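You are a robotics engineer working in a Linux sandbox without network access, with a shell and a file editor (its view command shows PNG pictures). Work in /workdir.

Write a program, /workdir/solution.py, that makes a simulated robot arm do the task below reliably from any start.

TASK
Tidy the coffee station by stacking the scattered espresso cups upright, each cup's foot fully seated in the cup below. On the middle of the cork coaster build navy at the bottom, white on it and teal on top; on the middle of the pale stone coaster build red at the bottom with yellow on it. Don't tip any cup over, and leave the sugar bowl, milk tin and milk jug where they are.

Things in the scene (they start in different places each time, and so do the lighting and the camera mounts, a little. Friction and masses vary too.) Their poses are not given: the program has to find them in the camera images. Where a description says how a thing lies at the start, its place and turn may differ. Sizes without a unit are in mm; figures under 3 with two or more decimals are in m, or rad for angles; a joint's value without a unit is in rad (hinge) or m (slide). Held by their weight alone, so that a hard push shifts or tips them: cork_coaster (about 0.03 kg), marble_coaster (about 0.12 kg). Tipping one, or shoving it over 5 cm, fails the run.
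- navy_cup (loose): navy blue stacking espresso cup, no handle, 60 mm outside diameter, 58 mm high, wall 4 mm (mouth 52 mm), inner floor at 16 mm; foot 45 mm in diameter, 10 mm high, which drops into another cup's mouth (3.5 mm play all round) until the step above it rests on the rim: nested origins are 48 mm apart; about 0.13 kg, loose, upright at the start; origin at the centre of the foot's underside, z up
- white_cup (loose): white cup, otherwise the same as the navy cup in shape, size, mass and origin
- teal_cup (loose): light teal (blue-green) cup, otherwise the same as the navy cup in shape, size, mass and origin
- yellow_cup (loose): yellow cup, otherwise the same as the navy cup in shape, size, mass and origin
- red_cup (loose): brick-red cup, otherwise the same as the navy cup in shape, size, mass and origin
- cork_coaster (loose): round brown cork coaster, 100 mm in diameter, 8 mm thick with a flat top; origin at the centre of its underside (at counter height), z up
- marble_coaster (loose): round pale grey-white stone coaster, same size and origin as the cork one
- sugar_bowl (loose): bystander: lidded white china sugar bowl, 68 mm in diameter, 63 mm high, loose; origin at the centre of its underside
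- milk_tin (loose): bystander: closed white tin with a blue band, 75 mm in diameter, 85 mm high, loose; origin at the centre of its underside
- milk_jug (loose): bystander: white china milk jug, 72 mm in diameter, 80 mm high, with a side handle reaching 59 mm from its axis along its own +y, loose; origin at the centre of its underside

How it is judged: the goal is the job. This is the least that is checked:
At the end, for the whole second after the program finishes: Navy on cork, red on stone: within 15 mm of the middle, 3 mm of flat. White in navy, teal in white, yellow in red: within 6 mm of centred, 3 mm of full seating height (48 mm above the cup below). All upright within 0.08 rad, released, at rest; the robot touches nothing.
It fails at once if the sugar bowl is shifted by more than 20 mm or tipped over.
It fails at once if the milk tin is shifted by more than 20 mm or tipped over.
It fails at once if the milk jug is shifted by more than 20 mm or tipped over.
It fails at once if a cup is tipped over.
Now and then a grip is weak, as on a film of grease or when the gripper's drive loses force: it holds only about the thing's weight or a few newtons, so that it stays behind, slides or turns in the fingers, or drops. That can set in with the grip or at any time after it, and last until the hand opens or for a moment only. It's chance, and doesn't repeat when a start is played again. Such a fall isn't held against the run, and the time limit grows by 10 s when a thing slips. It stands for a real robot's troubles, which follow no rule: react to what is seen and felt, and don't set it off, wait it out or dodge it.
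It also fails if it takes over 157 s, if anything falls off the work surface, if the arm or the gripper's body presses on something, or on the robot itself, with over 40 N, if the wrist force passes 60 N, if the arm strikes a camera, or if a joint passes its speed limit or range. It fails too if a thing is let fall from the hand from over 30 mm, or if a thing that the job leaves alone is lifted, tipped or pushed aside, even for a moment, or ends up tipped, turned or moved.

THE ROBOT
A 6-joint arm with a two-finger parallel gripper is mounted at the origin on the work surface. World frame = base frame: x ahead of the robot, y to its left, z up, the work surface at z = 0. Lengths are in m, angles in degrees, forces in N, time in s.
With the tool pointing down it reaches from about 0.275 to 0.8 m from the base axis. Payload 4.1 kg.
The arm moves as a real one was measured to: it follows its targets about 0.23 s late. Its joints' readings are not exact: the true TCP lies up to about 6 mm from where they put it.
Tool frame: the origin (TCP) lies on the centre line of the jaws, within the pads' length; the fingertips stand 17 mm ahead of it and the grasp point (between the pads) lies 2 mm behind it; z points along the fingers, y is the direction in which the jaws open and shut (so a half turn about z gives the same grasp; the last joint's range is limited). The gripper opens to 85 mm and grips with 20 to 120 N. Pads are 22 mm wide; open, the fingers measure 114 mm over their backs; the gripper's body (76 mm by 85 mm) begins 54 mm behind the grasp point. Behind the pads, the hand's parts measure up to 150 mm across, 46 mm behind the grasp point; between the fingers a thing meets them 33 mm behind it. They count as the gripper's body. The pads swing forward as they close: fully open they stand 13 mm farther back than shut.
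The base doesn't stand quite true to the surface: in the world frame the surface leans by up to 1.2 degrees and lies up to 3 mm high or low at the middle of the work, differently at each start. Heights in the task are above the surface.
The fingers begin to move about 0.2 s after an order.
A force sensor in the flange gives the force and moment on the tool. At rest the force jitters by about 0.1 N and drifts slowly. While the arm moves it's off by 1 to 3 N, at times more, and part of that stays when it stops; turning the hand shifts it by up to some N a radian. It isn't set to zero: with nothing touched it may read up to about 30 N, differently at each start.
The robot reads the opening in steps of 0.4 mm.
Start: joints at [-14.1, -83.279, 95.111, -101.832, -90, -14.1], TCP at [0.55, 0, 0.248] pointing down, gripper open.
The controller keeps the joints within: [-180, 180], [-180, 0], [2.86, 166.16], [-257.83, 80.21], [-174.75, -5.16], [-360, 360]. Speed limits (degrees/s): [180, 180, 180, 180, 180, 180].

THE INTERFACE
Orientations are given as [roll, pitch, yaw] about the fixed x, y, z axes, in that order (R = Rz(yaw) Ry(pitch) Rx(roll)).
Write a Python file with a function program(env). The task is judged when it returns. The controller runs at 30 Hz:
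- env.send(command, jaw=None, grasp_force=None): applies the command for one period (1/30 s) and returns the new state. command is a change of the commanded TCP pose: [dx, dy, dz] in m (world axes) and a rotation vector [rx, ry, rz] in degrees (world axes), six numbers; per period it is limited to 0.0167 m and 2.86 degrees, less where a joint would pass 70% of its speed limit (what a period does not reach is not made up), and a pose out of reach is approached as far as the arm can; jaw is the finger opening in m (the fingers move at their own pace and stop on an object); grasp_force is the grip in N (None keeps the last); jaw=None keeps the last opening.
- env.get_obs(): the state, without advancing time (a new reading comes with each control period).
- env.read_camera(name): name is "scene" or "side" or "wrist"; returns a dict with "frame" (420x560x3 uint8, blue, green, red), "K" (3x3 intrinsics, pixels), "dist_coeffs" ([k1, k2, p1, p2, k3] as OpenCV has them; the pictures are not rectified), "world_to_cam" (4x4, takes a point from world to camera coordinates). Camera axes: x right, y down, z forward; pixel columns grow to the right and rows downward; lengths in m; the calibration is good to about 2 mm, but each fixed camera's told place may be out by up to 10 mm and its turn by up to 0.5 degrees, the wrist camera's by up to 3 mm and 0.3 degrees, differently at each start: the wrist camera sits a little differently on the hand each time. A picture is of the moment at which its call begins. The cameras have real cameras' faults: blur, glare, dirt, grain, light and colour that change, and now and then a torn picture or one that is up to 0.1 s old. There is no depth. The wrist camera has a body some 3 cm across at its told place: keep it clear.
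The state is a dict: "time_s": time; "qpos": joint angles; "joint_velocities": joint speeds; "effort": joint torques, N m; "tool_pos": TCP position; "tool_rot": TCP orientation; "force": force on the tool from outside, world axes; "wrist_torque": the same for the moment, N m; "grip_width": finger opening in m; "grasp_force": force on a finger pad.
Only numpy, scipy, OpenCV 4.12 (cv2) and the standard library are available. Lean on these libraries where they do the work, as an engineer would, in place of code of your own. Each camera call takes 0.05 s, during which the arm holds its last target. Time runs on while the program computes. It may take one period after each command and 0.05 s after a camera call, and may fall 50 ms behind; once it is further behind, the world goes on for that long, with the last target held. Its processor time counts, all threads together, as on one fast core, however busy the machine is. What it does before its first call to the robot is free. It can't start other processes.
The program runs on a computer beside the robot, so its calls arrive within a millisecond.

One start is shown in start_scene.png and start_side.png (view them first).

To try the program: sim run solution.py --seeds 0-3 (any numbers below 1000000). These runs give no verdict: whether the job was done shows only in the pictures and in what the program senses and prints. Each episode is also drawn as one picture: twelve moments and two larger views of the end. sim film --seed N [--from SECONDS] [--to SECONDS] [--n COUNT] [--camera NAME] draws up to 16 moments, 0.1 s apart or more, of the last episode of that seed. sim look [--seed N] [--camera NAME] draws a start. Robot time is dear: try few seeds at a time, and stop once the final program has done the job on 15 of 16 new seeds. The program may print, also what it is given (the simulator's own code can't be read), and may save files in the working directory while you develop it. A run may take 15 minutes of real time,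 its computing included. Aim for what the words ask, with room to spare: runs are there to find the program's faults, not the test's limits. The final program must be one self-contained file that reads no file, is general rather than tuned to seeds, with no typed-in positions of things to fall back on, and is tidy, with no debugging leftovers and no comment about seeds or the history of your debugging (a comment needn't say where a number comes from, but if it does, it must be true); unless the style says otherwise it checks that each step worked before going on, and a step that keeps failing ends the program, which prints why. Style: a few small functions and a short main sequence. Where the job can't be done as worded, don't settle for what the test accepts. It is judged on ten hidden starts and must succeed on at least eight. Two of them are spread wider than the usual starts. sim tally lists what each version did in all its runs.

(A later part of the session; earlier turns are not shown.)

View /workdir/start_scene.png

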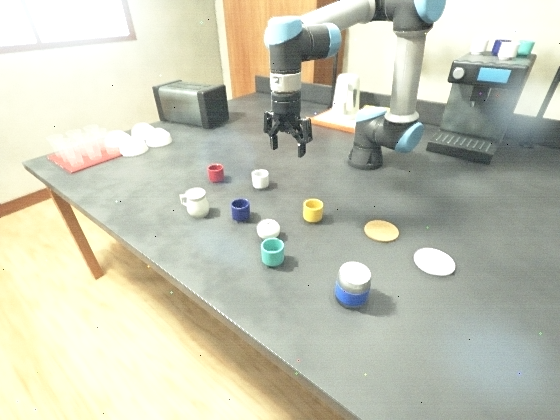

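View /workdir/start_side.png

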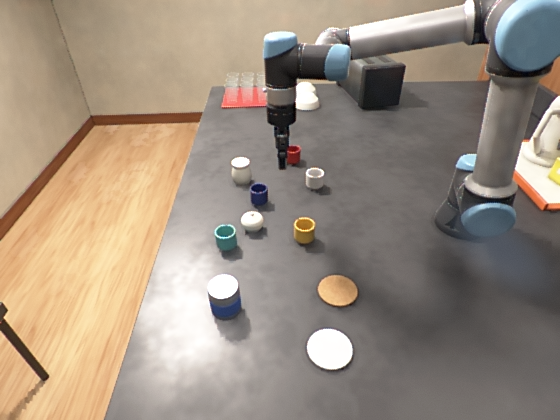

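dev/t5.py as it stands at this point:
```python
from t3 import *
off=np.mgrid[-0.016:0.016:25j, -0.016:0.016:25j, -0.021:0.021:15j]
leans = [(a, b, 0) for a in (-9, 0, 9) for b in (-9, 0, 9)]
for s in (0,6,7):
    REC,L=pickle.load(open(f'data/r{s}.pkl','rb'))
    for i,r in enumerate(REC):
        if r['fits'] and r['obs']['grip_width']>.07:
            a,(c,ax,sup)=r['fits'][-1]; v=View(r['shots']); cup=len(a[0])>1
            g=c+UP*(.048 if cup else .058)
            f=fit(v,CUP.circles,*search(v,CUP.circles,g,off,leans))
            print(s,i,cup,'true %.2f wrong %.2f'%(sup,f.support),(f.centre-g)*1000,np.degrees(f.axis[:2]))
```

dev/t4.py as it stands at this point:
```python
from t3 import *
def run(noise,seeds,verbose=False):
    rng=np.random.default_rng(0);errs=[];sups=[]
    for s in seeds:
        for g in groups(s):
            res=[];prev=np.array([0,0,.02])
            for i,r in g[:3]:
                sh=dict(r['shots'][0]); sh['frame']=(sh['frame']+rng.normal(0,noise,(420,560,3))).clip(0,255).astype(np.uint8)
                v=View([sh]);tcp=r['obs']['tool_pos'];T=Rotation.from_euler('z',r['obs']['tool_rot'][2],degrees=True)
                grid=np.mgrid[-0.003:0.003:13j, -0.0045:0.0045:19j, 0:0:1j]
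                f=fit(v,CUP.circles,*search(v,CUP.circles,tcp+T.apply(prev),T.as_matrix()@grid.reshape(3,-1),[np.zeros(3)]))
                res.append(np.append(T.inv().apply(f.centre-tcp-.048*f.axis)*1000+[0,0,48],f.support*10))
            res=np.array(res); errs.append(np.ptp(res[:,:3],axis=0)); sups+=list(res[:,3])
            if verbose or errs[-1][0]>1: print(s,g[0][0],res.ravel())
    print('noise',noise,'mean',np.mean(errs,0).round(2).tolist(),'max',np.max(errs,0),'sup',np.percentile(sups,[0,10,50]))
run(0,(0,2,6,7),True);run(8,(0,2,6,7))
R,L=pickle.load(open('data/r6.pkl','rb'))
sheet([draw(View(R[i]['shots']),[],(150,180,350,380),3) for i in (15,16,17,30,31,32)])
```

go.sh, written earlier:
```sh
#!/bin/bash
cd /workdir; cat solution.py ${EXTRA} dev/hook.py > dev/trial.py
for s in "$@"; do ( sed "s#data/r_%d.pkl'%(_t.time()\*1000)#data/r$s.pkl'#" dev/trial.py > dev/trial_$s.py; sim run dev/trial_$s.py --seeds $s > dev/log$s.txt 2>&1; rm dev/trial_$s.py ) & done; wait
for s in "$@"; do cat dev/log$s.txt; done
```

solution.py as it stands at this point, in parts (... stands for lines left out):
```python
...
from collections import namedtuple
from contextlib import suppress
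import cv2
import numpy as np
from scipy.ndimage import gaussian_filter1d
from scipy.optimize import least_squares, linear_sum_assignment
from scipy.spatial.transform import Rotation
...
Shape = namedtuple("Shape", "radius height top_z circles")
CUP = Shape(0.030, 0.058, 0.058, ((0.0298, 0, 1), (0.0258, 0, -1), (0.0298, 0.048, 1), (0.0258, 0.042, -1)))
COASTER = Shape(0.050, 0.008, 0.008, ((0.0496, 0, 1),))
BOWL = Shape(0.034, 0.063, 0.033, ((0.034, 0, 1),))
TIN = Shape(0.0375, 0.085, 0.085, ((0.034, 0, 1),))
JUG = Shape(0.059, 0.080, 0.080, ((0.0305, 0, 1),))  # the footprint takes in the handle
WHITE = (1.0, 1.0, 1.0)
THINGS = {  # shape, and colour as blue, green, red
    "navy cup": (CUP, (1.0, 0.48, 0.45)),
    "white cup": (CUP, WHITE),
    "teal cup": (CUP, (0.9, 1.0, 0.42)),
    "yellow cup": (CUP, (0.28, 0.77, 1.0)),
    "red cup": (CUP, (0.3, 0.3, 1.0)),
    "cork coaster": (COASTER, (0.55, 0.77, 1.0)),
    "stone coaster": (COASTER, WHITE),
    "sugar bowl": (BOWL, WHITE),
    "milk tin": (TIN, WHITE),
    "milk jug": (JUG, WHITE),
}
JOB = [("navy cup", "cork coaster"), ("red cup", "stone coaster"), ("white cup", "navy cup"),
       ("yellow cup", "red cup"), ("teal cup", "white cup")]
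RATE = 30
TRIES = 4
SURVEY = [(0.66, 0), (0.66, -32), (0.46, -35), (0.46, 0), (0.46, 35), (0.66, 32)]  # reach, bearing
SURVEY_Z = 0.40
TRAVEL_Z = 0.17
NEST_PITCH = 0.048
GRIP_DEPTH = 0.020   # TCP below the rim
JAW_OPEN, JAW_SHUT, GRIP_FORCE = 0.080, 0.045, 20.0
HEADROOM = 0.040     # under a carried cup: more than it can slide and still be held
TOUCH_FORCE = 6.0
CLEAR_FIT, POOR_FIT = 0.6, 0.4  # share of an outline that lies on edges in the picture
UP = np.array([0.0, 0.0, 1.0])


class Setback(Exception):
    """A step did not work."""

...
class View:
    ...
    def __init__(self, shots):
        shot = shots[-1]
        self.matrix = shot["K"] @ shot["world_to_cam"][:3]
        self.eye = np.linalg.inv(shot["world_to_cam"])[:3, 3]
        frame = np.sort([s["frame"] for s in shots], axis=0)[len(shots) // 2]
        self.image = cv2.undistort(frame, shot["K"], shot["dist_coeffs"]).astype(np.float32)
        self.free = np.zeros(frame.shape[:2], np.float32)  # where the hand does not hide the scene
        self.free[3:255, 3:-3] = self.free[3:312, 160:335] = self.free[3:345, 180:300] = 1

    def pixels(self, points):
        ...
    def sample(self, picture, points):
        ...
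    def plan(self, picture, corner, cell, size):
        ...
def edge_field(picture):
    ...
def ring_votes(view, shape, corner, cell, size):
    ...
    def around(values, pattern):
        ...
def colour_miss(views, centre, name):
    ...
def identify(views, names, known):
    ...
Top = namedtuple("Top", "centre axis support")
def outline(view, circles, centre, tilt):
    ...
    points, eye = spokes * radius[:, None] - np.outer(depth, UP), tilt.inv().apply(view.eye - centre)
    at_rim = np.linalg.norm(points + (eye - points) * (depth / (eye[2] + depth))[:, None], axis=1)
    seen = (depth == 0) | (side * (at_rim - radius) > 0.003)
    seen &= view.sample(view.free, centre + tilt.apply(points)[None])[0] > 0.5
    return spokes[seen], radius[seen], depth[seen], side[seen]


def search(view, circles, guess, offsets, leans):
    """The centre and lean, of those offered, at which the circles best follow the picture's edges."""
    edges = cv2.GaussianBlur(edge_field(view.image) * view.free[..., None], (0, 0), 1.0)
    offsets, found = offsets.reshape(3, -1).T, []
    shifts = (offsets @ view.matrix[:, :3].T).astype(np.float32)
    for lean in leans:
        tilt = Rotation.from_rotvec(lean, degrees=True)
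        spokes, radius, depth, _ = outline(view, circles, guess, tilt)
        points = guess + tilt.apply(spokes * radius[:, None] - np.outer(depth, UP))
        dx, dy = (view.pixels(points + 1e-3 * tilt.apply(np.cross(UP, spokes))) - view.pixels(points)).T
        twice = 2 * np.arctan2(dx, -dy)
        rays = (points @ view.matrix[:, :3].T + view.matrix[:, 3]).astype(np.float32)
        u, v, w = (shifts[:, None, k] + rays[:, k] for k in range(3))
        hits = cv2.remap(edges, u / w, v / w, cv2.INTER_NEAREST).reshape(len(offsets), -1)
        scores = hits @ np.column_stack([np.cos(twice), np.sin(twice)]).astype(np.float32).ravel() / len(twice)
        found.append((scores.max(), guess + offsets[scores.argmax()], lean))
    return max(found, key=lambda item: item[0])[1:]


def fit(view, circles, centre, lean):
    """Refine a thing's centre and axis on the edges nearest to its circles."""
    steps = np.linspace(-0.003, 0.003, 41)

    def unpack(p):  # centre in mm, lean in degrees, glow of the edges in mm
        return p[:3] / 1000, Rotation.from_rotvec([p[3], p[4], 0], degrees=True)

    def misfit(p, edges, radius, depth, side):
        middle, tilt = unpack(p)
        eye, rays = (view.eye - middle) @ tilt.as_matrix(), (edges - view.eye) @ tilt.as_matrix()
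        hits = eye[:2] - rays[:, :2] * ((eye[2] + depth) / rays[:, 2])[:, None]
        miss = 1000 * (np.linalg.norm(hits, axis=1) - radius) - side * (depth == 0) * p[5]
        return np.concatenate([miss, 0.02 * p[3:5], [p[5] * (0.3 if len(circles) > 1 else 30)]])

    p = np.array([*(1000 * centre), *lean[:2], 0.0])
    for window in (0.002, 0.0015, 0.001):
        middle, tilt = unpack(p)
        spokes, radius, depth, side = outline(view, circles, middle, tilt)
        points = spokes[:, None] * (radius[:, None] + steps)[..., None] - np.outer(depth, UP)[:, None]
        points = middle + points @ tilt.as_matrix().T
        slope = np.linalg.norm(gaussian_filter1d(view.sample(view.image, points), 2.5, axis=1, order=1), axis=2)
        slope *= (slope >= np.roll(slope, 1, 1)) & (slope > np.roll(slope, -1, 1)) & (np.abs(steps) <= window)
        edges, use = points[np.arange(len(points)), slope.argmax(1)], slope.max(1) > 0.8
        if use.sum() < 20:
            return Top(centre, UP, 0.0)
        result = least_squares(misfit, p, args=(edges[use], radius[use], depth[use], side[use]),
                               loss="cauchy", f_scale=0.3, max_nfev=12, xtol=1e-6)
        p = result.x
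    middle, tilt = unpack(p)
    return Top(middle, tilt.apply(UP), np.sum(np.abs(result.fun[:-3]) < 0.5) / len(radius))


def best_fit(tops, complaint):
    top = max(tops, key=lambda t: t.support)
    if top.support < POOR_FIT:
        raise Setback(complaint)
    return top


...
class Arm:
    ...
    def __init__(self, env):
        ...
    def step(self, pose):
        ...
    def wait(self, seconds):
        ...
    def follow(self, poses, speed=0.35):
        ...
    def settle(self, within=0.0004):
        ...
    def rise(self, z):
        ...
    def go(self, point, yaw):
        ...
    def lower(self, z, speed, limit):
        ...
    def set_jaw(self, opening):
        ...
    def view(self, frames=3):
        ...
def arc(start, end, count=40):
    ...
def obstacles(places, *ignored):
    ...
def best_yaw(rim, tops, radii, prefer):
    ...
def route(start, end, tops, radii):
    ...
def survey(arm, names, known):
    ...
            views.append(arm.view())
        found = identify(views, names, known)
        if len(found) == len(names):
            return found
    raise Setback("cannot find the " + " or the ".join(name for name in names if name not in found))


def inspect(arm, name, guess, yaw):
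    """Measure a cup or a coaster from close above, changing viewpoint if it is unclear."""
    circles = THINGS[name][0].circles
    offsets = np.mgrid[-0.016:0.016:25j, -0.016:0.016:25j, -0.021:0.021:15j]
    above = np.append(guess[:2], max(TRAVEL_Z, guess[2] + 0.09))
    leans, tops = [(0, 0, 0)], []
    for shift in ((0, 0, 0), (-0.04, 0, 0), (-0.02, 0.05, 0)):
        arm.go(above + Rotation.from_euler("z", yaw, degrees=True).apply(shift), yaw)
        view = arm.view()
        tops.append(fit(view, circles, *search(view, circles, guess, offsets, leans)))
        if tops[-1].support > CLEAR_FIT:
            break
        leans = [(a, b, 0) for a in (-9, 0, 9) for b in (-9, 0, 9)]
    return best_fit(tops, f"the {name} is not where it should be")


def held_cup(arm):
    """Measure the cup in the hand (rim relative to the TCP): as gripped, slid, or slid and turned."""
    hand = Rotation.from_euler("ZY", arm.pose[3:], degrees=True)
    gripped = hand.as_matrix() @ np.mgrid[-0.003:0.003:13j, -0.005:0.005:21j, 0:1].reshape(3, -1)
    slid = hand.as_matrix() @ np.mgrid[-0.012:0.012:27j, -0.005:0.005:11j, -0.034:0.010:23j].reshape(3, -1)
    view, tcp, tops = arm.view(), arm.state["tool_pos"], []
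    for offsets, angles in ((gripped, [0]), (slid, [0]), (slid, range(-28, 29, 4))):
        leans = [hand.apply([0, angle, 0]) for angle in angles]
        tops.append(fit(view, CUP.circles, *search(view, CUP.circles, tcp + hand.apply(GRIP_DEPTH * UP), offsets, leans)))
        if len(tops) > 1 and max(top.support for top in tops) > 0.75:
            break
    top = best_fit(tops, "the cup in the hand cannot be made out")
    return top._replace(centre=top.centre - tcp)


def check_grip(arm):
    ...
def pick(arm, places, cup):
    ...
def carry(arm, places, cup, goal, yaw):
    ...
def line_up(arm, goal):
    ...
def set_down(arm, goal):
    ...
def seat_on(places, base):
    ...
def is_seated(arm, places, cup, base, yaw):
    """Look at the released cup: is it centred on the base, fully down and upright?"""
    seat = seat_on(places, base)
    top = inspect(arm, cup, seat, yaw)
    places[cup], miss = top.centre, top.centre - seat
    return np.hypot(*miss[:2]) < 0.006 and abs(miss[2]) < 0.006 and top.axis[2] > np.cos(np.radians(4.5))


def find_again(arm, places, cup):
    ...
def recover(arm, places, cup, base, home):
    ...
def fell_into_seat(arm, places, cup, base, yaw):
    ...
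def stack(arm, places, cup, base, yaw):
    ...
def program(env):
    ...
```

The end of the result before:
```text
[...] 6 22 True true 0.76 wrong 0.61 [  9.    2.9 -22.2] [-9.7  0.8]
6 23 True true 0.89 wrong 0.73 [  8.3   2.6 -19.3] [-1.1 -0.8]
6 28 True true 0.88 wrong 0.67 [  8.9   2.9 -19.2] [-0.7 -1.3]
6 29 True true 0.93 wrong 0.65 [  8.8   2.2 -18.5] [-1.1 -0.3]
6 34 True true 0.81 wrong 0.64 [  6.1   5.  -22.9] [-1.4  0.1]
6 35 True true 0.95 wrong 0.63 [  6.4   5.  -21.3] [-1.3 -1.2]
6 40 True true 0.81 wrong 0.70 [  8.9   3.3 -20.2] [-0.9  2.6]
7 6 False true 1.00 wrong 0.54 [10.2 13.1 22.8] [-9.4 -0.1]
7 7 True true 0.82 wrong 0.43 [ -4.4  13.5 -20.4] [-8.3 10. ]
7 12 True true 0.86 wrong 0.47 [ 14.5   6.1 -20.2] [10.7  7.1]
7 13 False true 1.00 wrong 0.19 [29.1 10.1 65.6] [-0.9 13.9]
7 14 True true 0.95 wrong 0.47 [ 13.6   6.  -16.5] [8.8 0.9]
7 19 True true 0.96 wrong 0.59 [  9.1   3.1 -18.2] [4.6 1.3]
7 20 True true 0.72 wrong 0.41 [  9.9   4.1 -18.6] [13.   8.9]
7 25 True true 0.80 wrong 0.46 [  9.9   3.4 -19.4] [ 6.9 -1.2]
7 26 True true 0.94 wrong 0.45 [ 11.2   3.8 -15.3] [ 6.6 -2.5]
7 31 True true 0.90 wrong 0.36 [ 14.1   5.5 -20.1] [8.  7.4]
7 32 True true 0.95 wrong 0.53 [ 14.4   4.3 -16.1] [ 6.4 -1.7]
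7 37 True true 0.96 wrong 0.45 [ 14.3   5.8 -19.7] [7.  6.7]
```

```bash
cd /workdir; cat > dev/ed.py <<'E'
s=open('solution.py').read()
a=s.index('def search('); b=s.index('def fit(')
s=s[:a]+'''def agreement(view, circles, centre, tilt, offsets):
    """How well the circles run along the picture's edges (0 to 1), for each offset of their centre."""
    spokes, radius, depth, _ = outline(view, circles, centre, tilt)
    points = centre + tilt.apply(spokes * radius[:, None] - np.outer(depth, UP))
    dx, dy = (view.pixels(points + 1e-3 * tilt.apply(np.cross(UP, spokes))) - view.pixels(points)).T
    twice = 2 * np.arctan2(dx, -dy)
    wanted = np.column_stack([np.cos(twice), np.sin(twice)]).astype(np.float32).ravel()
    rays = (points @ view.matrix[:, :3].T + view.matrix[:, 3]).astype(np.float32)
    shifts = (offsets @ view.matrix[:, :3].T).astype(np.float32)
    u, v, w = (shifts[:, None, k] + rays[:, k] for k in range(3))
    return cv2.remap(view.edges, u / w, v / w, cv2.INTER_NEAREST).reshape(len(offsets), -1) @ wanted / len(twice)


def search(view, circles, guess, offsets, leans):
    """The centre and lean, of those offered, at which the circles best follow the picture's edges."""
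    offsets = offsets.reshape(3, -1).T
    scores = np.array([agreement(view, circles, guess, Rotation.from_rotvec(lean, degrees=True), offsets)
                       for lean in leans])
    i, j = np.unravel_index(scores.argmax(), scores.shape)
    return guess + offsets[j], leans[i]


'''+s[b:]
s=s.replace('''self.free[3:345, 180:300] = 1
''','''self.free[3:345, 180:300] = 1
        self.edges = cv2.GaussianBlur(edge_field(self.image) * self.free[..., None], (0, 0), 0.8)
''')
s=s.replace('''        result = least_squares(misfit, p, args=(edges[use], radius[use], depth[use], side[use]),
                               loss="cauchy", f_scale=0.3, max_nfev=12, xtol=1e-6)
        p = result.x
''','''        p = least_squares(misfit, p, args=(edges[use], radius[use], depth[use], side[use]),
                          loss="cauchy", f_scale=0.3, max_nfev=12, xtol=1e-6).x
''').replace("np.sum(np.abs(result.fun[:-3]) < 0.5) / len(radius))","agreement(view, circles, middle, tilt, np.zeros((1, 3)))[0])")
open('solution.py','w').write(s)
E
python3 dev/ed.py; cd dev; sed -i 's/a,(c,ax,sup)=r\[.fits.\]\[-1\]; v=View(r\[.shots.\]);/& sup=fit(v,a[0],c,np.zeros(3)).support;/' t5.py; python3 t5.py | cut -c1-60;  python3 t3.py; sed -i '/^R,L/,$d' t4.py; python3 t4.py
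```

```text
0 6 False true 0.87 wrong 0.20 [16.1 -5.2 -9.3] [-8.7  7.1]
0 7 True true 0.62 wrong 0.35 [ 11.    9.  -24.4] [8.9 8.4]
0 12 True true 0.66 wrong 0.38 [  1.8   3.2 -24.3] [9.8 7.8]
0 13 False true 0.82 wrong 0.10 [ 37.3   8.9 109.9] [-27.6 -
0 14 True true 0.58 wrong 0.38 [ 10.   -0.4 -27.9] [ 2.6 -2.
0 19 True true 0.58 wrong 0.32 [  6.7  -0.4 -10.5] [9.4 0.3]
0 20 True true 0.51 wrong 0.40 [  5.2  -9.3 -15.2] [1.5 1.6]
0 28 True true 0.33 wrong 0.27 [  4.1   5.8 -20.7] [-9.6  0.
0 29 True true 0.66 wrong 0.38 [ 10.6   9.5 -19.3] [1.1 7.7]
0 34 True true 0.54 wrong 0.30 [ 12.2  -1.1 -23. ] [ 0.9 -7.
0 35 True true 0.68 wrong 0.40 [  9.2   0.5 -19.1] [0.1 2.6]
0 40 True true 0.54 wrong 0.30 [  3.6   4.9 -24.2] [-8.7 -0.
6 6 False true 0.86 wrong 0.18 [15.  -4.6 21.8] [-9.3 -8.5]
6 7 True true 0.48 wrong 0.30 [ 6.4  7.6 -6.4] [9.1 8.8]
6 12 True true 0.51 wrong 0.33 [  8.6   2.6 -23.6] [-8.7  1.
6 13 False true 0.93 wrong 0.17 [ 4.5 12.2 21.3] [-8.7 -8.7]
6 14 True true 0.62 wrong 0.34 [  7.7   3.4 -20.9] [ -7.2 -1
6 19 True true 0.61 wrong 0.42 [  6.7   5.1 -21.5] [-0.  -0.
6 20 True true 0.69 wrong 0.44 [  6.9   5.3 -19. ] [-0.  -1.
6 22 True true 0.49 wrong 0.31 [  9.    2.9 -22.2] [-9.7  0.
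6 23 True true 0.68 wrong 0.44 [  8.3   2.6 -19.3] [-1.1 -0.
6 28 True true 0.63 wrong 0.37 [  8.9   2.9 -19.2] [-0.7 -1.
6 29 True true 0.76 wrong 0.44 [  8.8   2.2 -18.5] [-1.1 -0.
6 34 True true 0.62 wrong 0.41 [  6.1   5.  -22.9] [-1.4  0.
6 35 True true 0.78 wrong 0.42 [  6.4   5.  -21.3] [-1.3 -1.
6 40 True true 0.59 wrong 0.34 [  8.9   3.3 -20.2] [-0.9  2.
7 6 False true 0.90 wrong 0.21 [10.2 13.1 22.8] [-9.4 -0.1]
7 7 True true 0.61 wrong 0.33 [ -4.4  13.5 -20.4] [-8.3 10. 
7 12 True true 0.63 wrong 0.33 [ 14.5   6.1 -20.2] [10.7  7.
7 13 False true 0.94 wrong 0.24 [29.1 10.1 65.6] [-0.9 13.9]
7 14 True true 0.73 wrong 0.42 [ 13.6   6.  -16.5] [8.8 0.9]
7 19 True true 0.73 wrong 0.41 [  9.1   3.1 -18.2] [4.6 1.3]
7 20 True true 0.59 wrong 0.35 [  9.9   4.1 -18.6] [13.   8.
7 25 True true 0.59 wrong 0.35 [  9.9   3.4 -19.4] [ 6.9 -1.
7 26 True true 0.68 wrong 0.38 [ 11.2   3.8 -15.3] [ 6.6 -2.
7 31 True true 0.67 wrong 0.36 [ 14.1   5.5 -20.1] [8.  7.4]
7 32 True true 0.75 wrong 0.41 [ 14.4   4.3 -16.1] [ 6.4 -1.
7 37 True true 0.73 wrong 0.38 [ 14.3   5.8 -19.7] [7.  6.7]
6 15 [ 0.3 -0.7 19.1  4.2 -1.5 -0.4 12.8  2.8 -0.7 -0.5 14.6  3. ]
6 30 [ 0.1 -0.9 18.9  6.2 -2.7 -1.   8.2  3.5  0.1 -0.9 19.5  5.3]
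noise 0 mean [0.62, 0.32, 1.81] max [ 2.8  0.7 11.3] sup [2.8 3.7 5.3] 0.14874364952941174
0 8 [ 0.8 -0.7 21.4  4.9 -0.1 -0.6 20.3  4.2  1.1 -0.4 22.1  4. ]
6 15 [ 0.3 -0.7 19.1  4.  -1.9 -0.1 11.5  2.7 -1.  -0.5 13.4  2.5]
6 30 [ 0.1 -0.9 19.   6.1 -2.8 -0.9  8.1  3.4  0.  -1.  19.4  5.2]
noise 8 mean [0.69, 0.34, 2.08] max [ 2.8  0.7 11.3] sup [2.5 3.6 5.2] 0.15934010705882357
6 15 [ 0.3 -0.7 19.1  4.2 -1.2 -0.6 14.5  3.1 -1.2 -0.6 13.1  2.8]
6 30 [ 0.1 -0.9 18.9  6.2 -1.1 -0.8 14.3  4.3  0.1 -0.8 19.6  5.4]
noise 0 mean [0.52, 0.34, 1.48] max [1.5 0.7 6. ] sup [2.8 4.1 5.4] 0.1827269693333333
0 8 [ 0.8 -0.7 21.5  4.9  0.  -0.6 20.7  4.2  1.2 -0.5 22.7  3.9]
6 15 [ 0.2 -0.9 18.5  3.9 -0.3 -0.9 19.1  3.6 -1.  -0.4 13.6  2.7]
noise 8 mean [0.52, 0.37, 1.73] max [1.2 0.9 5.4] sup [2.5 3.8 5.2] 0.1931175703921568
0 8 [ 0.7 -0.8 21.1  5.1  0.9 -0.1 22.   4.3  1.1 -0.3 22.1  4.2]
0 15 [-0.5 -0.6 18.9  6.  -1.  -0.3 19.1  5.4 -0.6 -0.8 19.4  4.6]
0 21 [-0.4 -0.7 20.   5.4 -0.1 -0.7 20.8  4.5 -0.2 -0.7 20.7  4.6]
0 30 [ 0.  -0.9 18.9  6.7  0.1 -0.7 19.2  5.5 -0.2 -1.  19.2  5.9]
0 36 [-0.2 -0.7 19.3  5.7 -0.2 -0.2 19.6  5.6  0.4 -0.6 20.5  5.3]
2 8 [ 0.3 -0.3 20.3  4.7  0.5 -0.6 20.8  4.6  0.3 -0.3 21.2  4.1]
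2 15 [ 0.2 -0.3 19.6  5.3 -0.2 -0.6 19.6  4.6 -0.1 -0.3 19.6  4.2]
6 8 [ 0.3 -0.8 21.3  4.5 -0.2 -0.4 21.3  3.6  0.1 -1.  21.8  2.9]
6 15 [ 0.4 -0.8 19.6  4.2 -0.  -0.8 19.7  3.8  0.2 -0.6 19.2  3.4]
6 24 [-0.3 -0.8 18.3  5.9 -0.1 -0.6 18.9  5.7 -0.1 -0.9 19.1  6.1]
6 30 [ 0.1 -0.9 19.   6.2 -0.2 -0.8 19.5  5.1  0.1 -0.8 19.6  5.4]
6 36 [-0.4 -0.5 19.2  5.6 -0.5 -0.3 19.5  5.   0.1 -0.6 20.4  4.9]
7 8 [ 0.7  0.4 19.5  3.7  0.9  0.2 20.3  6.   1.   0.3 20.5  5.9]
7 15 [ 0.9  0.8 19.9  5.7  0.4  1.1 20.   5.5  0.6  0.8 20.5  5. ]
7 21 [ 0.6  0.8 21.   5.7  0.2  1.2 18.9  5.5  0.1  0.9 19.   5.6]
7 27 [ 0.9  0.7 20.9  5.7  0.8  1.2 19.7  6.4  0.6  1.  19.8  6.3]
7 33 [ 0.7  0.7 19.2  6.1  0.4  0.7 19.7  5.8  1.1  0.6 20.3  6.1]
noise 0 mean [0.4, 0.34, 0.85] max [0.7 0.7 2.1] sup [2.9 4.1 5.4]
0 8 [ 0.7 -0.7 20.5  4.9 -0.1 -0.7 20.1  4.2  1.1 -0.5 22.5  4. ]
noise 8 mean [0.44, 0.34, 1.18] max [1.2 0.7 2.9] sup [2.7 3.8 5.2]
```

```bash
cd /workdir; cat > dev/ed.py <<'E'
s=open('solution.py').read()
s=s.replace("CLEAR_FIT, POOR_FIT = 0.6, 0.4  # share of an outline that lies on edges in the picture","CLEAR_FIT, POOR_FIT = 0.45, 0.25  # agreement of an outline with the picture's edges")
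s=s.replace("def inspect(arm, name, guess, yaw):","def inspect(arm, name, guess, yaw, deeper=0.0):")
s=s.replace("-0.021:0.021:15j]","-0.021 - deeper:0.022:0.003]")
s=s.replace("for top in tops) > 0.75:","for top in tops) > CLEAR_FIT:")
s=s.replace('''    top = max(tops, key=lambda t: t.support)
''','''    """The fit that agrees best with the picture; earlier ones are likelier and get a head start."""
    top = tops[np.argmax([t.support - 0.02 * i for i, t in enumerate(tops)])]
''')
s=s.replace('''    top = inspect(arm, cup, seat, yaw)
    places[cup], miss = top.centre, top.centre - seat
''','''    top = inspect(arm, cup, seat, yaw, deeper=NEST_PITCH)
    miss = top.centre - seat
    if miss[2] < -NEST_PITCH / 2:
        raise Setback(f"the {base} is empty")
    places[cup] = top.centre
''')
open('solution.py','w').write(s)
E
python3 dev/ed.py
cat > dev/fault.py <<'E'

# ---- injected faults
import os as _os
_F={'n':0}
def _drop(arm,frames,width):
    for _ in range(frames): arm.env.send([0]*6,jaw=width)
_follow0=Arm.follow; _step0=Arm.step; _carry0=carry; _line0=line_up
def _fstep(s,p):
    if _F.get('count') is not None:
        _F['count']-=1
        if _F['count']==0: s.jaw=.066; print('INJECT open')
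        if _F['count']==-_F['len']: s.jaw=JAW_SHUT; _F['count']=None
    _step0(s,p)
Arm.step=_fstep
def carry(arm,places,cup,goal,yaw):
    k=PLAN.pop(cup,None)
    if k=='mid': _F.update(count=35,len=6)
    if k=='slide': _F.update(count=25,len=1)
    _carry0(arm,places,cup,goal,yaw)
    if k=='above': _F.update(count=12,len=6)
    if k=='beside':
        arm.follow([arm.pose+(.008,0,-.03,0,0)]); arm.wait(.4); _F.update(count=1,len=6); arm.wait(1)
    if k=='rim': _F['off']=2
def line_up(arm,goal):
    if _F.get('off'): _F['off']-=1; goal=goal+(.007,0,0); print('INJECT offset')
    return _line0(arm,goal)
E
(cat dev/fault.py; echo "PLAN={'navy cup':'mid','white cup':'above','yellow cup':'rim'}") > dev/f1.py
(cat dev/fault.py; echo "PLAN={'navy cup':'slide','red cup':'above','white cup':'beside','teal cup':'mid'}") > dev/f2.py
(EXTRA=dev/f1.py dev/go.sh 20 > /dev/null &  sleep 2; EXTRA=dev/f2.py dev/go.sh 21 >/dev/null & sleep 2; dev/go.sh 2 22 > /dev/null; wait); for s in 20 21; do cat dev/log$s.txt; done; cat dev/log2.txt dev/log22.txt | grep -v "held_cup.*sup 0.[4-9].* f 2.$"
```

```text
seed 20: stopped at 73.03 s: the force at the wrist passed 60 N (73.03 s, 2.02 s of it while the program computed)
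  peaks (forces smoothed over 0.04 s; joint_speed as a share of its limit): {'wrist_N': 60.4, 'joint_speed': 0.4}
  printed:
    12.6 identify navy cup [ 624 -136] white cup [ 462 -105] teal cup [ 504 -465] yellow cup [658  95] red cup [482 198] cork coaster [428 364] stone coaster [ 398 -207] sugar bowl [654  -2] milk tin [680 340] milk jug [ 698 -332]
    14.5 inspect cork coaster yaw 30 d [-0.   2.9 -2.1] at [428.  366.9   5.9] lean [-0.9  0. ] sup 0.89 v6
    17.7 inspect navy cup yaw 33 d [-0.9 -1.1  6.8] at [ 623.1 -137.1   64.8] lean [-1.1  1.1] sup 0.55 v7
    21.4 held_cup [ 0.8  0.  20.2] lean [0.3 1.1] sup 0.60 v8 w 58.5 f 22
    INJECT open
    navy cup, try 1: the cup slipped out of the hand
    26.0 identify navy cup [532 -16]
    28.6 inspect cork coaster yaw 30 d [-0.1  0.1  0.3] at [427.9 367.    6.2] lean [-1.2 -0.1] sup 0.89 v10
    31.0 inspect navy cup yaw 28 d [-0.5 -0.7  3.2] at [531.5 -16.7  61.2] lean [-1.3  0.9] sup 0.55 v11
    34.8 held_cup [ 0.7 -0.  20.3] lean [0.2 0.9] sup 0.52 v12 w 58.9 f 22
    38.3 held_cup [ 0.9 -0.3 22. ] lean [0.4 0.8] sup 0.45 v13 w 58.9 f 22
    40.2 held_cup [ 0.4 -0.3 20.6] lean [0.  0.8] sup 0.36 v14 w 58.9 f 22
    41.7 lower touch True above floor 6.2
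    42.2 held_cup [ 1.5 -0.3 22.6] lean [0.8 0.8] sup 0.36 v15 w 58.9 f 22
    44.2 inspect navy cup yaw 30 d [-0.7  0.3 -0.5] at [427.2 367.3  63.7] lean [-0.   0.8] sup 0.58 v16
    47.6 inspect stone coaster yaw 32 d [1.1 0.2 3.5] at [ 399.1 -207.8   11.5] lean [-0.7  1. ] sup 0.94 v17
    50.1 inspect red cup yaw 32 d [-0.6  0.2  0.3] at [481.4 198.2  58.3] lean [-0.9  0.7] sup 0.67 v18
    53.9 held_cup [ 0.8 -0.4 21.8] lean [0.3 0.3] sup 0.53 v19 w 60.4 f 22
    57.2 held_cup [ 0.4  0.  19.9] lean [0.3 0.6] sup 0.53 v20 w 60.4 f 22
    59.1 held_cup [ 0.5 -0.  20. ] lean [0.  0.8] sup 0.44 v21 w 60.4 f 22
    60.7 lower touch True above floor 6.6
    61.0 held_cup [ 0.5  0.2 19.8] lean [0.4 1.1] sup 0.47 v22 w 60.4 f 22
    63.1 inspect red cup yaw 32 d [-0.2  0.7  1.2] at [ 398.8 -207.1   70.8] lean [0.2 1.4] sup 0.67 v23
    64.4 inspect white cup yaw 32 d [ 0.6 -1.9  3. ] at [ 462.6 -107.9   61. ] lean [-0.8  0.9] sup 0.82 v24
    68.2 held_cup [ 0.8  0.1 20.6] lean [0.4 1.1] sup 0.55 v25 w 60.4 f 22
    72.0 held_cup [ 0.7 -0.1 20.6] lean [0.2 0.8] sup 0.62 v26 w 60.4 f 22
    INJECT open
    white cup, try 1: the cup slipped out of the hand
seed 20 drawn, picture: /workdir/pics/film_17_20.png
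1 run
seed 21: stopped at 177.01 s: out of time (177.01 s, 4.02 s of it while the program computed)
  peaks (forces smoothed over 0.04 s; joint_speed as a share of its limit): {'wrist_N': 15.55, 'joint_speed': 0.4}
  printed:
    12.8 identify navy cup [ 426 -270] white cup [602  82] teal cup [ 554 -465] yellow cup [ 654 -109] red cup [684 132] cork coaster [378 320] stone coaster [536 322] sugar bowl [674 -14] milk tin [718 322] milk jug [ 716 -292]
    14.8 inspect cork coaster yaw 30 d [0.8 2.1 4. ] at [378.8 322.1  12. ] lean [1.6 0.3] sup 0.90 v6
    18.3 inspect navy cup yaw 33 d [0.9 3.2 8.2] at [ 426.9 -266.8   66.2] lean [1.3 1.3] sup 0.52 v7
    22.1 held_cup [ 3.5 -0.1 20.8] lean [1.6 0.2] sup 0.43 v8 w 58.1 f 25
    INJECT open
    26.3 held_cup [  2.2   0.3 -10.1] lean [ 1.9 -0.2] sup 0.37 v9 w 57.7 f 26
    27.0 held_cup [  0.9   1.1 -14.9] lean [1.1 0.9] sup 0.32 v10 w 57.7 f 26
    28.7 lower touch False above floor 0.0
    29.1 held_cup [ 3.  -0.2 -6.8] lean [2.  0.3] sup 0.43 v11 w 57.7 f 26
    31.0 inspect navy cup yaw 30 d [3.  0.5 1.5] at [381.7 322.6  71.5] lean [0.6 0.8] sup 0.60 v12
    32.5 inspect stone coaster yaw 31 d [-0.3  2.7  2.3] at [535.7 324.7  10.3] lean [0.8 0.7] sup 0.94 v13
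    34.3 inspect red cup yaw 31 d [-1.8  0.   1.2] at [682.2 132.   59.2] lean [0.5 0.8] sup 0.67 v14
    38.1 held_cup [ 0.2  0.1 20.5] lean [1.1 0.3] sup 0.62 v15 w 60.4 f 22
    40.2 held_cup [ 0.2  0.  20.4] lean [1.1 0.4] sup 0.63 v16 w 60.4 f 22
    INJECT open
    red cup, try 1: the cup slipped out of the hand
    45.7 inspect red cup yaw 31 d [ 17.9 -16.3  11.1] at [553.5 308.5  79.4] lean [-7.   1.8] sup 0.49 v19
    46.9 inspect red cup yaw 29 d [  0.9  -5.9 -10.7] at [554.4 302.6  68.7] lean [0.6 0.9] sup 0.68 v20
    50.5 held_cup [-0.4  0.1 18.3] lean [1.  0.2] sup 0.61 v21 w 60.4 f 22
    52.5 held_cup [-0.5  0.1 19.1] lean [1.  0.2] sup 0.62 v22 w 60.4 f 22
    54.6 held_cup [-0.5  0.  19.1] lean [1.  0.2] sup 0.65 v23 w 60.4 f 22
    56.1 lower touch True above floor 7.8
    56.5 held_cup [-0.5  0.1 19. ] lean [1.  0.3] sup 0.65 v24 w 60.4 f 22
    59.6 inspect stone coaster yaw 31 d [-0.3  0.1 -0.5] at [535.4 324.8   9.8] lean [1.5 0.6] sup 0.94 v25
    61.5 inspect red cup yaw 31 d [1.3 0.  1.3] at [685.3 132.   59.3] lean [0.6 0.7] sup 0.68 v26
    65.2 held_cup [ 0.2  0.1 20.3] lean [1.1 0.3] sup 0.62 v27 w 60.4 f 22
    67.4 held_cup [ 0.2  0.  20.3] lean [1.1 0.4] sup 0.63 v28 w 60.4 f 22
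    69.0 held_cup [ 0.2  0.1 20.3] lean [1.1 0.4] sup 0.61 v29 w 60.4 f 22
    70.6 lower touch True above floor 6.4
    70.9 held_cup [ 0.2  0.1 20.3] lean [1.  0.4] sup 0.60 v30 w 60.4 f 22
    73.0 inspect red cup yaw 31 d [1.7 0.3 1.3] at [537.1 325.1  69. ] lean [0.6 0.8] sup 0.71 v31
    74.8 inspect white cup yaw -12 d [-0.6  0.7  2.3] at [601.4  82.7  60.3] lean [0.7 0.6] sup 0.76 v32
    78.5 held_cup [-0.3  0.2 20.7] lean [0.6 0.8] sup 0.63 v33 w 60.0 f 22
    INJECT open
    83.1 held_cup [-11.1  -3.4  10.6] lean [-13.3   1. ] sup 0.42 v34 w 58.9 f 20
    84.1 held_cup [-7.1 -3.2 13.9] lean [-0.3  1. ] sup 0.32 v35 w 58.9 f 20
    85.0 held_cup [  5.1  -5.3 -18.9] lean [ 1.2 -1.3] sup 0.26 v36 w 58.9 f 20
    85.7 lower touch False above floor -12.9
    white cup, try 1: the cup in the hand cannot be made out
    90.4 held_cup [-11.3  -4.    4.6] lean [-11.2   0.5] sup 0.33 v38 w 58.9 f 20
    91.5 held_cup [-12.8   3.5   2.4] lean [-7.7  0.7] sup 0.31 v39 w 58.9 f 20
    93.5 held_cup [-12.6   3.3   2.8] lean [-7.2  1.1] sup 0.33 v40 w 58.9 f 20
    94.4 held_cup [-10.8   3.7   5.4] lean [-1.3  0.8] sup 0.33 v41 w 58.9 f 20
    96.0 lower touch True above floor 10.6
    96.5 held_cup [-12.9   3.9   3.5] lean [-0.5  0.6] sup 0.31 v42 w 58.9 f 21
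    100.0 inspect navy cup yaw 30 d [ 3.4 -1.1  0.1] at [385.1 321.5  71.6] lean [0.5 0.9] sup 0.61 v43
    102.2 inspect white cup yaw -12 d [-5.8 -6.9  2.5] at [596.2  75.1  60.5] lean [0.6 0.6] sup 0.76 v44
    105.9 held_cup [-0.2  0.2 20.7] lean [0.6 0.8] sup 0.65 v45 w 60.4 f 22
    108.7 held_cup [ 0.1 -0.1 21.9] lean [0.8 0.5] sup 0.63 v46 w 60.4 f 22
    110.5 held_cup [ 0.1 -0.1 21.9] lean [0.9 0.5] sup 0.63 v47 w 60.4 f 22
    112.1 lower touch True above floor 5.9
    112.5 held_cup [-0.1 -0.  21.1] lean [1.  0.5] sup 0.64 v48 w 60.4 f 22
    114.5 inspect white cup yaw 30 d [ 1.   0.  -1.9] at [386.1 321.5 117.6] lean [0.6 0.5] sup 0.70 v49
    117.6 inspect yellow cup yaw 55 d [1.2 2.4 5.2] at [ 655.2 -107.6   63.2] lean [0.7 1.2] sup 0.74 v50
    121.2 held_cup [ 0.7 -0.1 19.5] lean [1.5 0.2] sup 0.66 v51 w 60.4 f 22
    125.2 held_cup [ 0.9 -0.1 19.8] lean [1.5 0.2] sup 0.66 v52 w 60.4 f 22
    126.9 held_cup [ 0.8 -0.1 19.7] lean [1.5 0.2] sup 0.67 v53 w 60.4 f 22
    128.5 lower touch True above floor 5.9
    128.9 held_cup [ 0.8 -0.1 19.7] lean [1.5 0.2] sup 0.64 v54 w 60.4 f 22
    130.9 inspect yellow cup yaw 31 d [1.3 0.2 0.3] at [538.4 325.3 117.4] lean [0.6 0.8] sup 0.68 v55
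    135.3 inspect teal cup yaw 30 d [ 1.1  3.5 10.3] at [ 555.1 -462.5   68.3] lean [1.2 1.4] sup 0.74 v56
    138.9 held_cup [ 1.2  0.1 20.3] lean [1.8 0.5] sup 0.57 v57 w 58.9 f 22
    INJECT open
    teal cup, try 1: the cup slipped out of the hand
    143.6 identify teal cup [ 550 -362]
    147.3 inspect white cup yaw 30 d [-0.2  0.1 -0.5] at [385.9 321.6 117.2] lean [0.5 0.5] sup 0.71 v59
    151.3 inspect teal cup yaw 32 d [1.4 2.9 8.8] at [ 551.4 -359.1   66.8] lean [1.1 1.5] sup 0.73 v60
    teal cup, try 2: the cup slipped out of the hand
    157.7 identify teal cup [ 552 -360]
    161.8 inspect white cup yaw 30 d [0. 0. 0.] at [385.9 321.6 117.2] lean [0.6 0.5] sup 0.71 v62
    165.8 inspect teal cup yaw 32 d [-0.8  0.9  8.5] at [ 551.2 -359.1   66.5] lean [1.2 1.5] sup 0.72 v63
    169.4 held_cup [ 0.9  0.1 20. ] lean [1.5 0.3] sup 0.57 v64 w 58.1 f 23
    174.5 held_cup [ 1.  -0.6 20.1] lean [1.7 0.5] sup 0.54 v65 w 58.1 f 23
    176.3 held_cup [ 1.2 -0.1 20.6] lean [1.5 0.7] sup 0.57 v66 w 58.1 f 23
seed 21 drawn, picture: /workdir/pics/film_18_21.png
1 run
seed 2: ran (106.57 s, 2.55 s of it while the program computed)
  peaks (forces smoothed over 0.04 s; joint_speed as a share of its limit): {'wrist_N': 18.54, 'joint_speed': 0.48}
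  printed:
    12.7 identify navy cup [638  89] white cup [534 433] teal cup [394 174] yellow cup [462  80] red cup [ 500 -510] cork coaster [ 562 -118] stone coaster [ 394 -199] sugar bowl [614 -20] milk tin [692 304] milk jug [ 650 -339]
    15.7 inspect cork coaster yaw 33 d [ 1.3 -0.3 -0.4] at [ 563.3 -118.3    7.6] lean [0.2 0.8] sup 0.90 v6
    18.6 inspect navy cup yaw 43 d [-1.3  1.2  2.9] at [636.7  91.2  60.9] lean [-0.7 -0. ] sup 0.47 v8
    navy cup, try 1: the cup slipped out of the hand
    25.1 identify navy cup [640  89]
    27.2 inspect cork coaster yaw 33 d [0.  0.1 0.1] at [ 563.3 -118.2    7.7] lean [-0.1  1.3] sup 0.90 v10
    30.1 inspect navy cup yaw 38 d [-1.3  1.8  3.3] at [638.7  91.8  61.3] lean [-0.9  0.1] sup 0.49 v12
    40.9 lower touch True above floor 6.0
    43.4 inspect navy cup yaw 33 d [ 0.3 -0.6  0.1] at [ 563.6 -118.8   65.8] lean [-0.4  0.2] sup 0.54 v17
    45.0 inspect stone coaster yaw 33 d [-0.3 -1.2 -2.2] at [ 393.7 -201.2    5.8] lean [-0.3  0.7] sup 0.89 v18
    47.1 inspect red cup yaw 34 d [-1.1 -0.8 -4.4] at [ 498.9 -510.8   53.6] lean [-0.1  0.5] sup 0.68 v19
    57.0 lower touch True above floor 5.5
    59.5 inspect red cup yaw 33 d [ 0.2 -0.6 -0.5] at [ 393.9 -201.8   63.3] lean [-0.   0.1] sup 0.51 v24
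    63.3 inspect white cup yaw 34 d [0.5 3.  7.5] at [534.5 437.   65.5] lean [-0.5 -1. ] sup 0.48 v25
    74.6 lower touch True above floor 6.8
    76.9 inspect white cup yaw 33 d [-0.3 -0.7 -0.5] at [ 563.3 -119.4  113.3] lean [-0.4  0. ] sup 0.69 v30
    78.7 inspect yellow cup yaw -10 d [0.3 3.  2.4] at [462.3  83.   60.4] lean [-0.3 -0.4] sup 0.75 v31
    88.2 lower touch True above floor 6.9
    90.5 inspect yellow cup yaw 33 d [-0.  -0.6  0.7] at [ 393.9 -202.4  111.9] lean [-0.2  0.2] sup 0.54 v36
    92.9 inspect teal cup yaw 34 d [0.8 0.6 2.3] at [394.8 174.6  60.3] lean [-0.4 -0.2] sup 0.72 v37
    102.9 lower touch True above floor 7.6
    105.3 inspect teal cup yaw 33 d [-0.6 -0.7  0.2] at [ 562.6 -120.1  161.5] lean [-0.2  0.2] sup 0.73 v42
    Both stacks are built.
seed 2 drawn, picture: /workdir/pics/film_19_2.png
1 run
seed 22: ran (93.14 s, 1.91 s of it while the program computed)
  peaks (forces smoothed over 0.04 s; joint_speed as a share of its limit): {'wrist_N': 25.82, 'joint_speed': 0.4}
  printed:
    12.7 identify navy cup [ 540 -432] white cup [434 238] teal cup [ 508 -120] yellow cup [602 188] red cup [548 -34] cork coaster [464  66] stone coaster [568 433] sugar bowl [662 -28] milk tin [690 302] milk jug [ 654 -346]
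    15.0 inspect cork coaster yaw 33 d [-0.1  1.5 -0.6] at [463.9  67.5   7.4] lean [0.8 1.1] sup 0.90 v6
    18.0 inspect navy cup yaw 31 d [-1.4  1.2  1.9] at [ 538.6 -430.8   59.9] lean [0.7 1. ] sup 0.59 v7
    29.2 lower touch True above floor 6.1
    31.8 inspect navy cup yaw 33 d [0.9 0.2 0.3] at [464.8  67.7  65.8] lean [0.1 0.6] sup 0.61 v12
    34.2 inspect stone coaster yaw 32 d [-0.6  2.2 -2. ] at [567.4 436.2   6. ] lean [0.6 0.2] sup 0.94 v13
    37.0 inspect red cup yaw 36 d [ 0.3  0.8 -0.4] at [548.3 -33.2  57.6] lean [0.1 0.6] sup 0.68 v14
    48.2 lower touch True above floor 6.3
    50.7 inspect red cup yaw 32 d [1.2 0.2 0.9] at [568.6 436.4  64.9] lean [0.2 0.4] sup 0.72 v19
    52.5 inspect white cup yaw 34 d [ 0.1  1.1 -1.8] at [434.1 239.1  56.2] lean [0.2 0.6] sup 0.75 v20
    61.4 lower touch True above floor 6.6
    63.7 inspect white cup yaw 33 d [ 0.5  0.2 -1.1] at [465.3  67.9 112.7] lean [0.2 0.6] sup 0.74 v25
    65.3 inspect yellow cup yaw 32 d [-0.5  0.6 -0.3] at [601.5 188.6  57.7] lean [0.4 0.7] sup 0.75 v26
    74.8 lower touch True above floor 5.9
    77.1 inspect yellow cup yaw 32 d [0.9 0.1 0.2] at [569.5 436.5 113.2] lean [0.2 0.2] sup 0.66 v31
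    80.3 inspect teal cup yaw 32 d [0.2 0.  0.7] at [ 508.2 -120.    58.7] lean [0.5 0.9] sup 0.76 v32
    89.5 lower touch True above floor 8.1
    91.8 inspect teal cup yaw 33 d [0.3 0.4 0.5] at [465.6  68.3 161.2] lean [0.6 0.9] sup 0.72 v37
    Both stacks are built.
seed 22 drawn, picture: /workdir/pics/film_20_22.png
1 run
```

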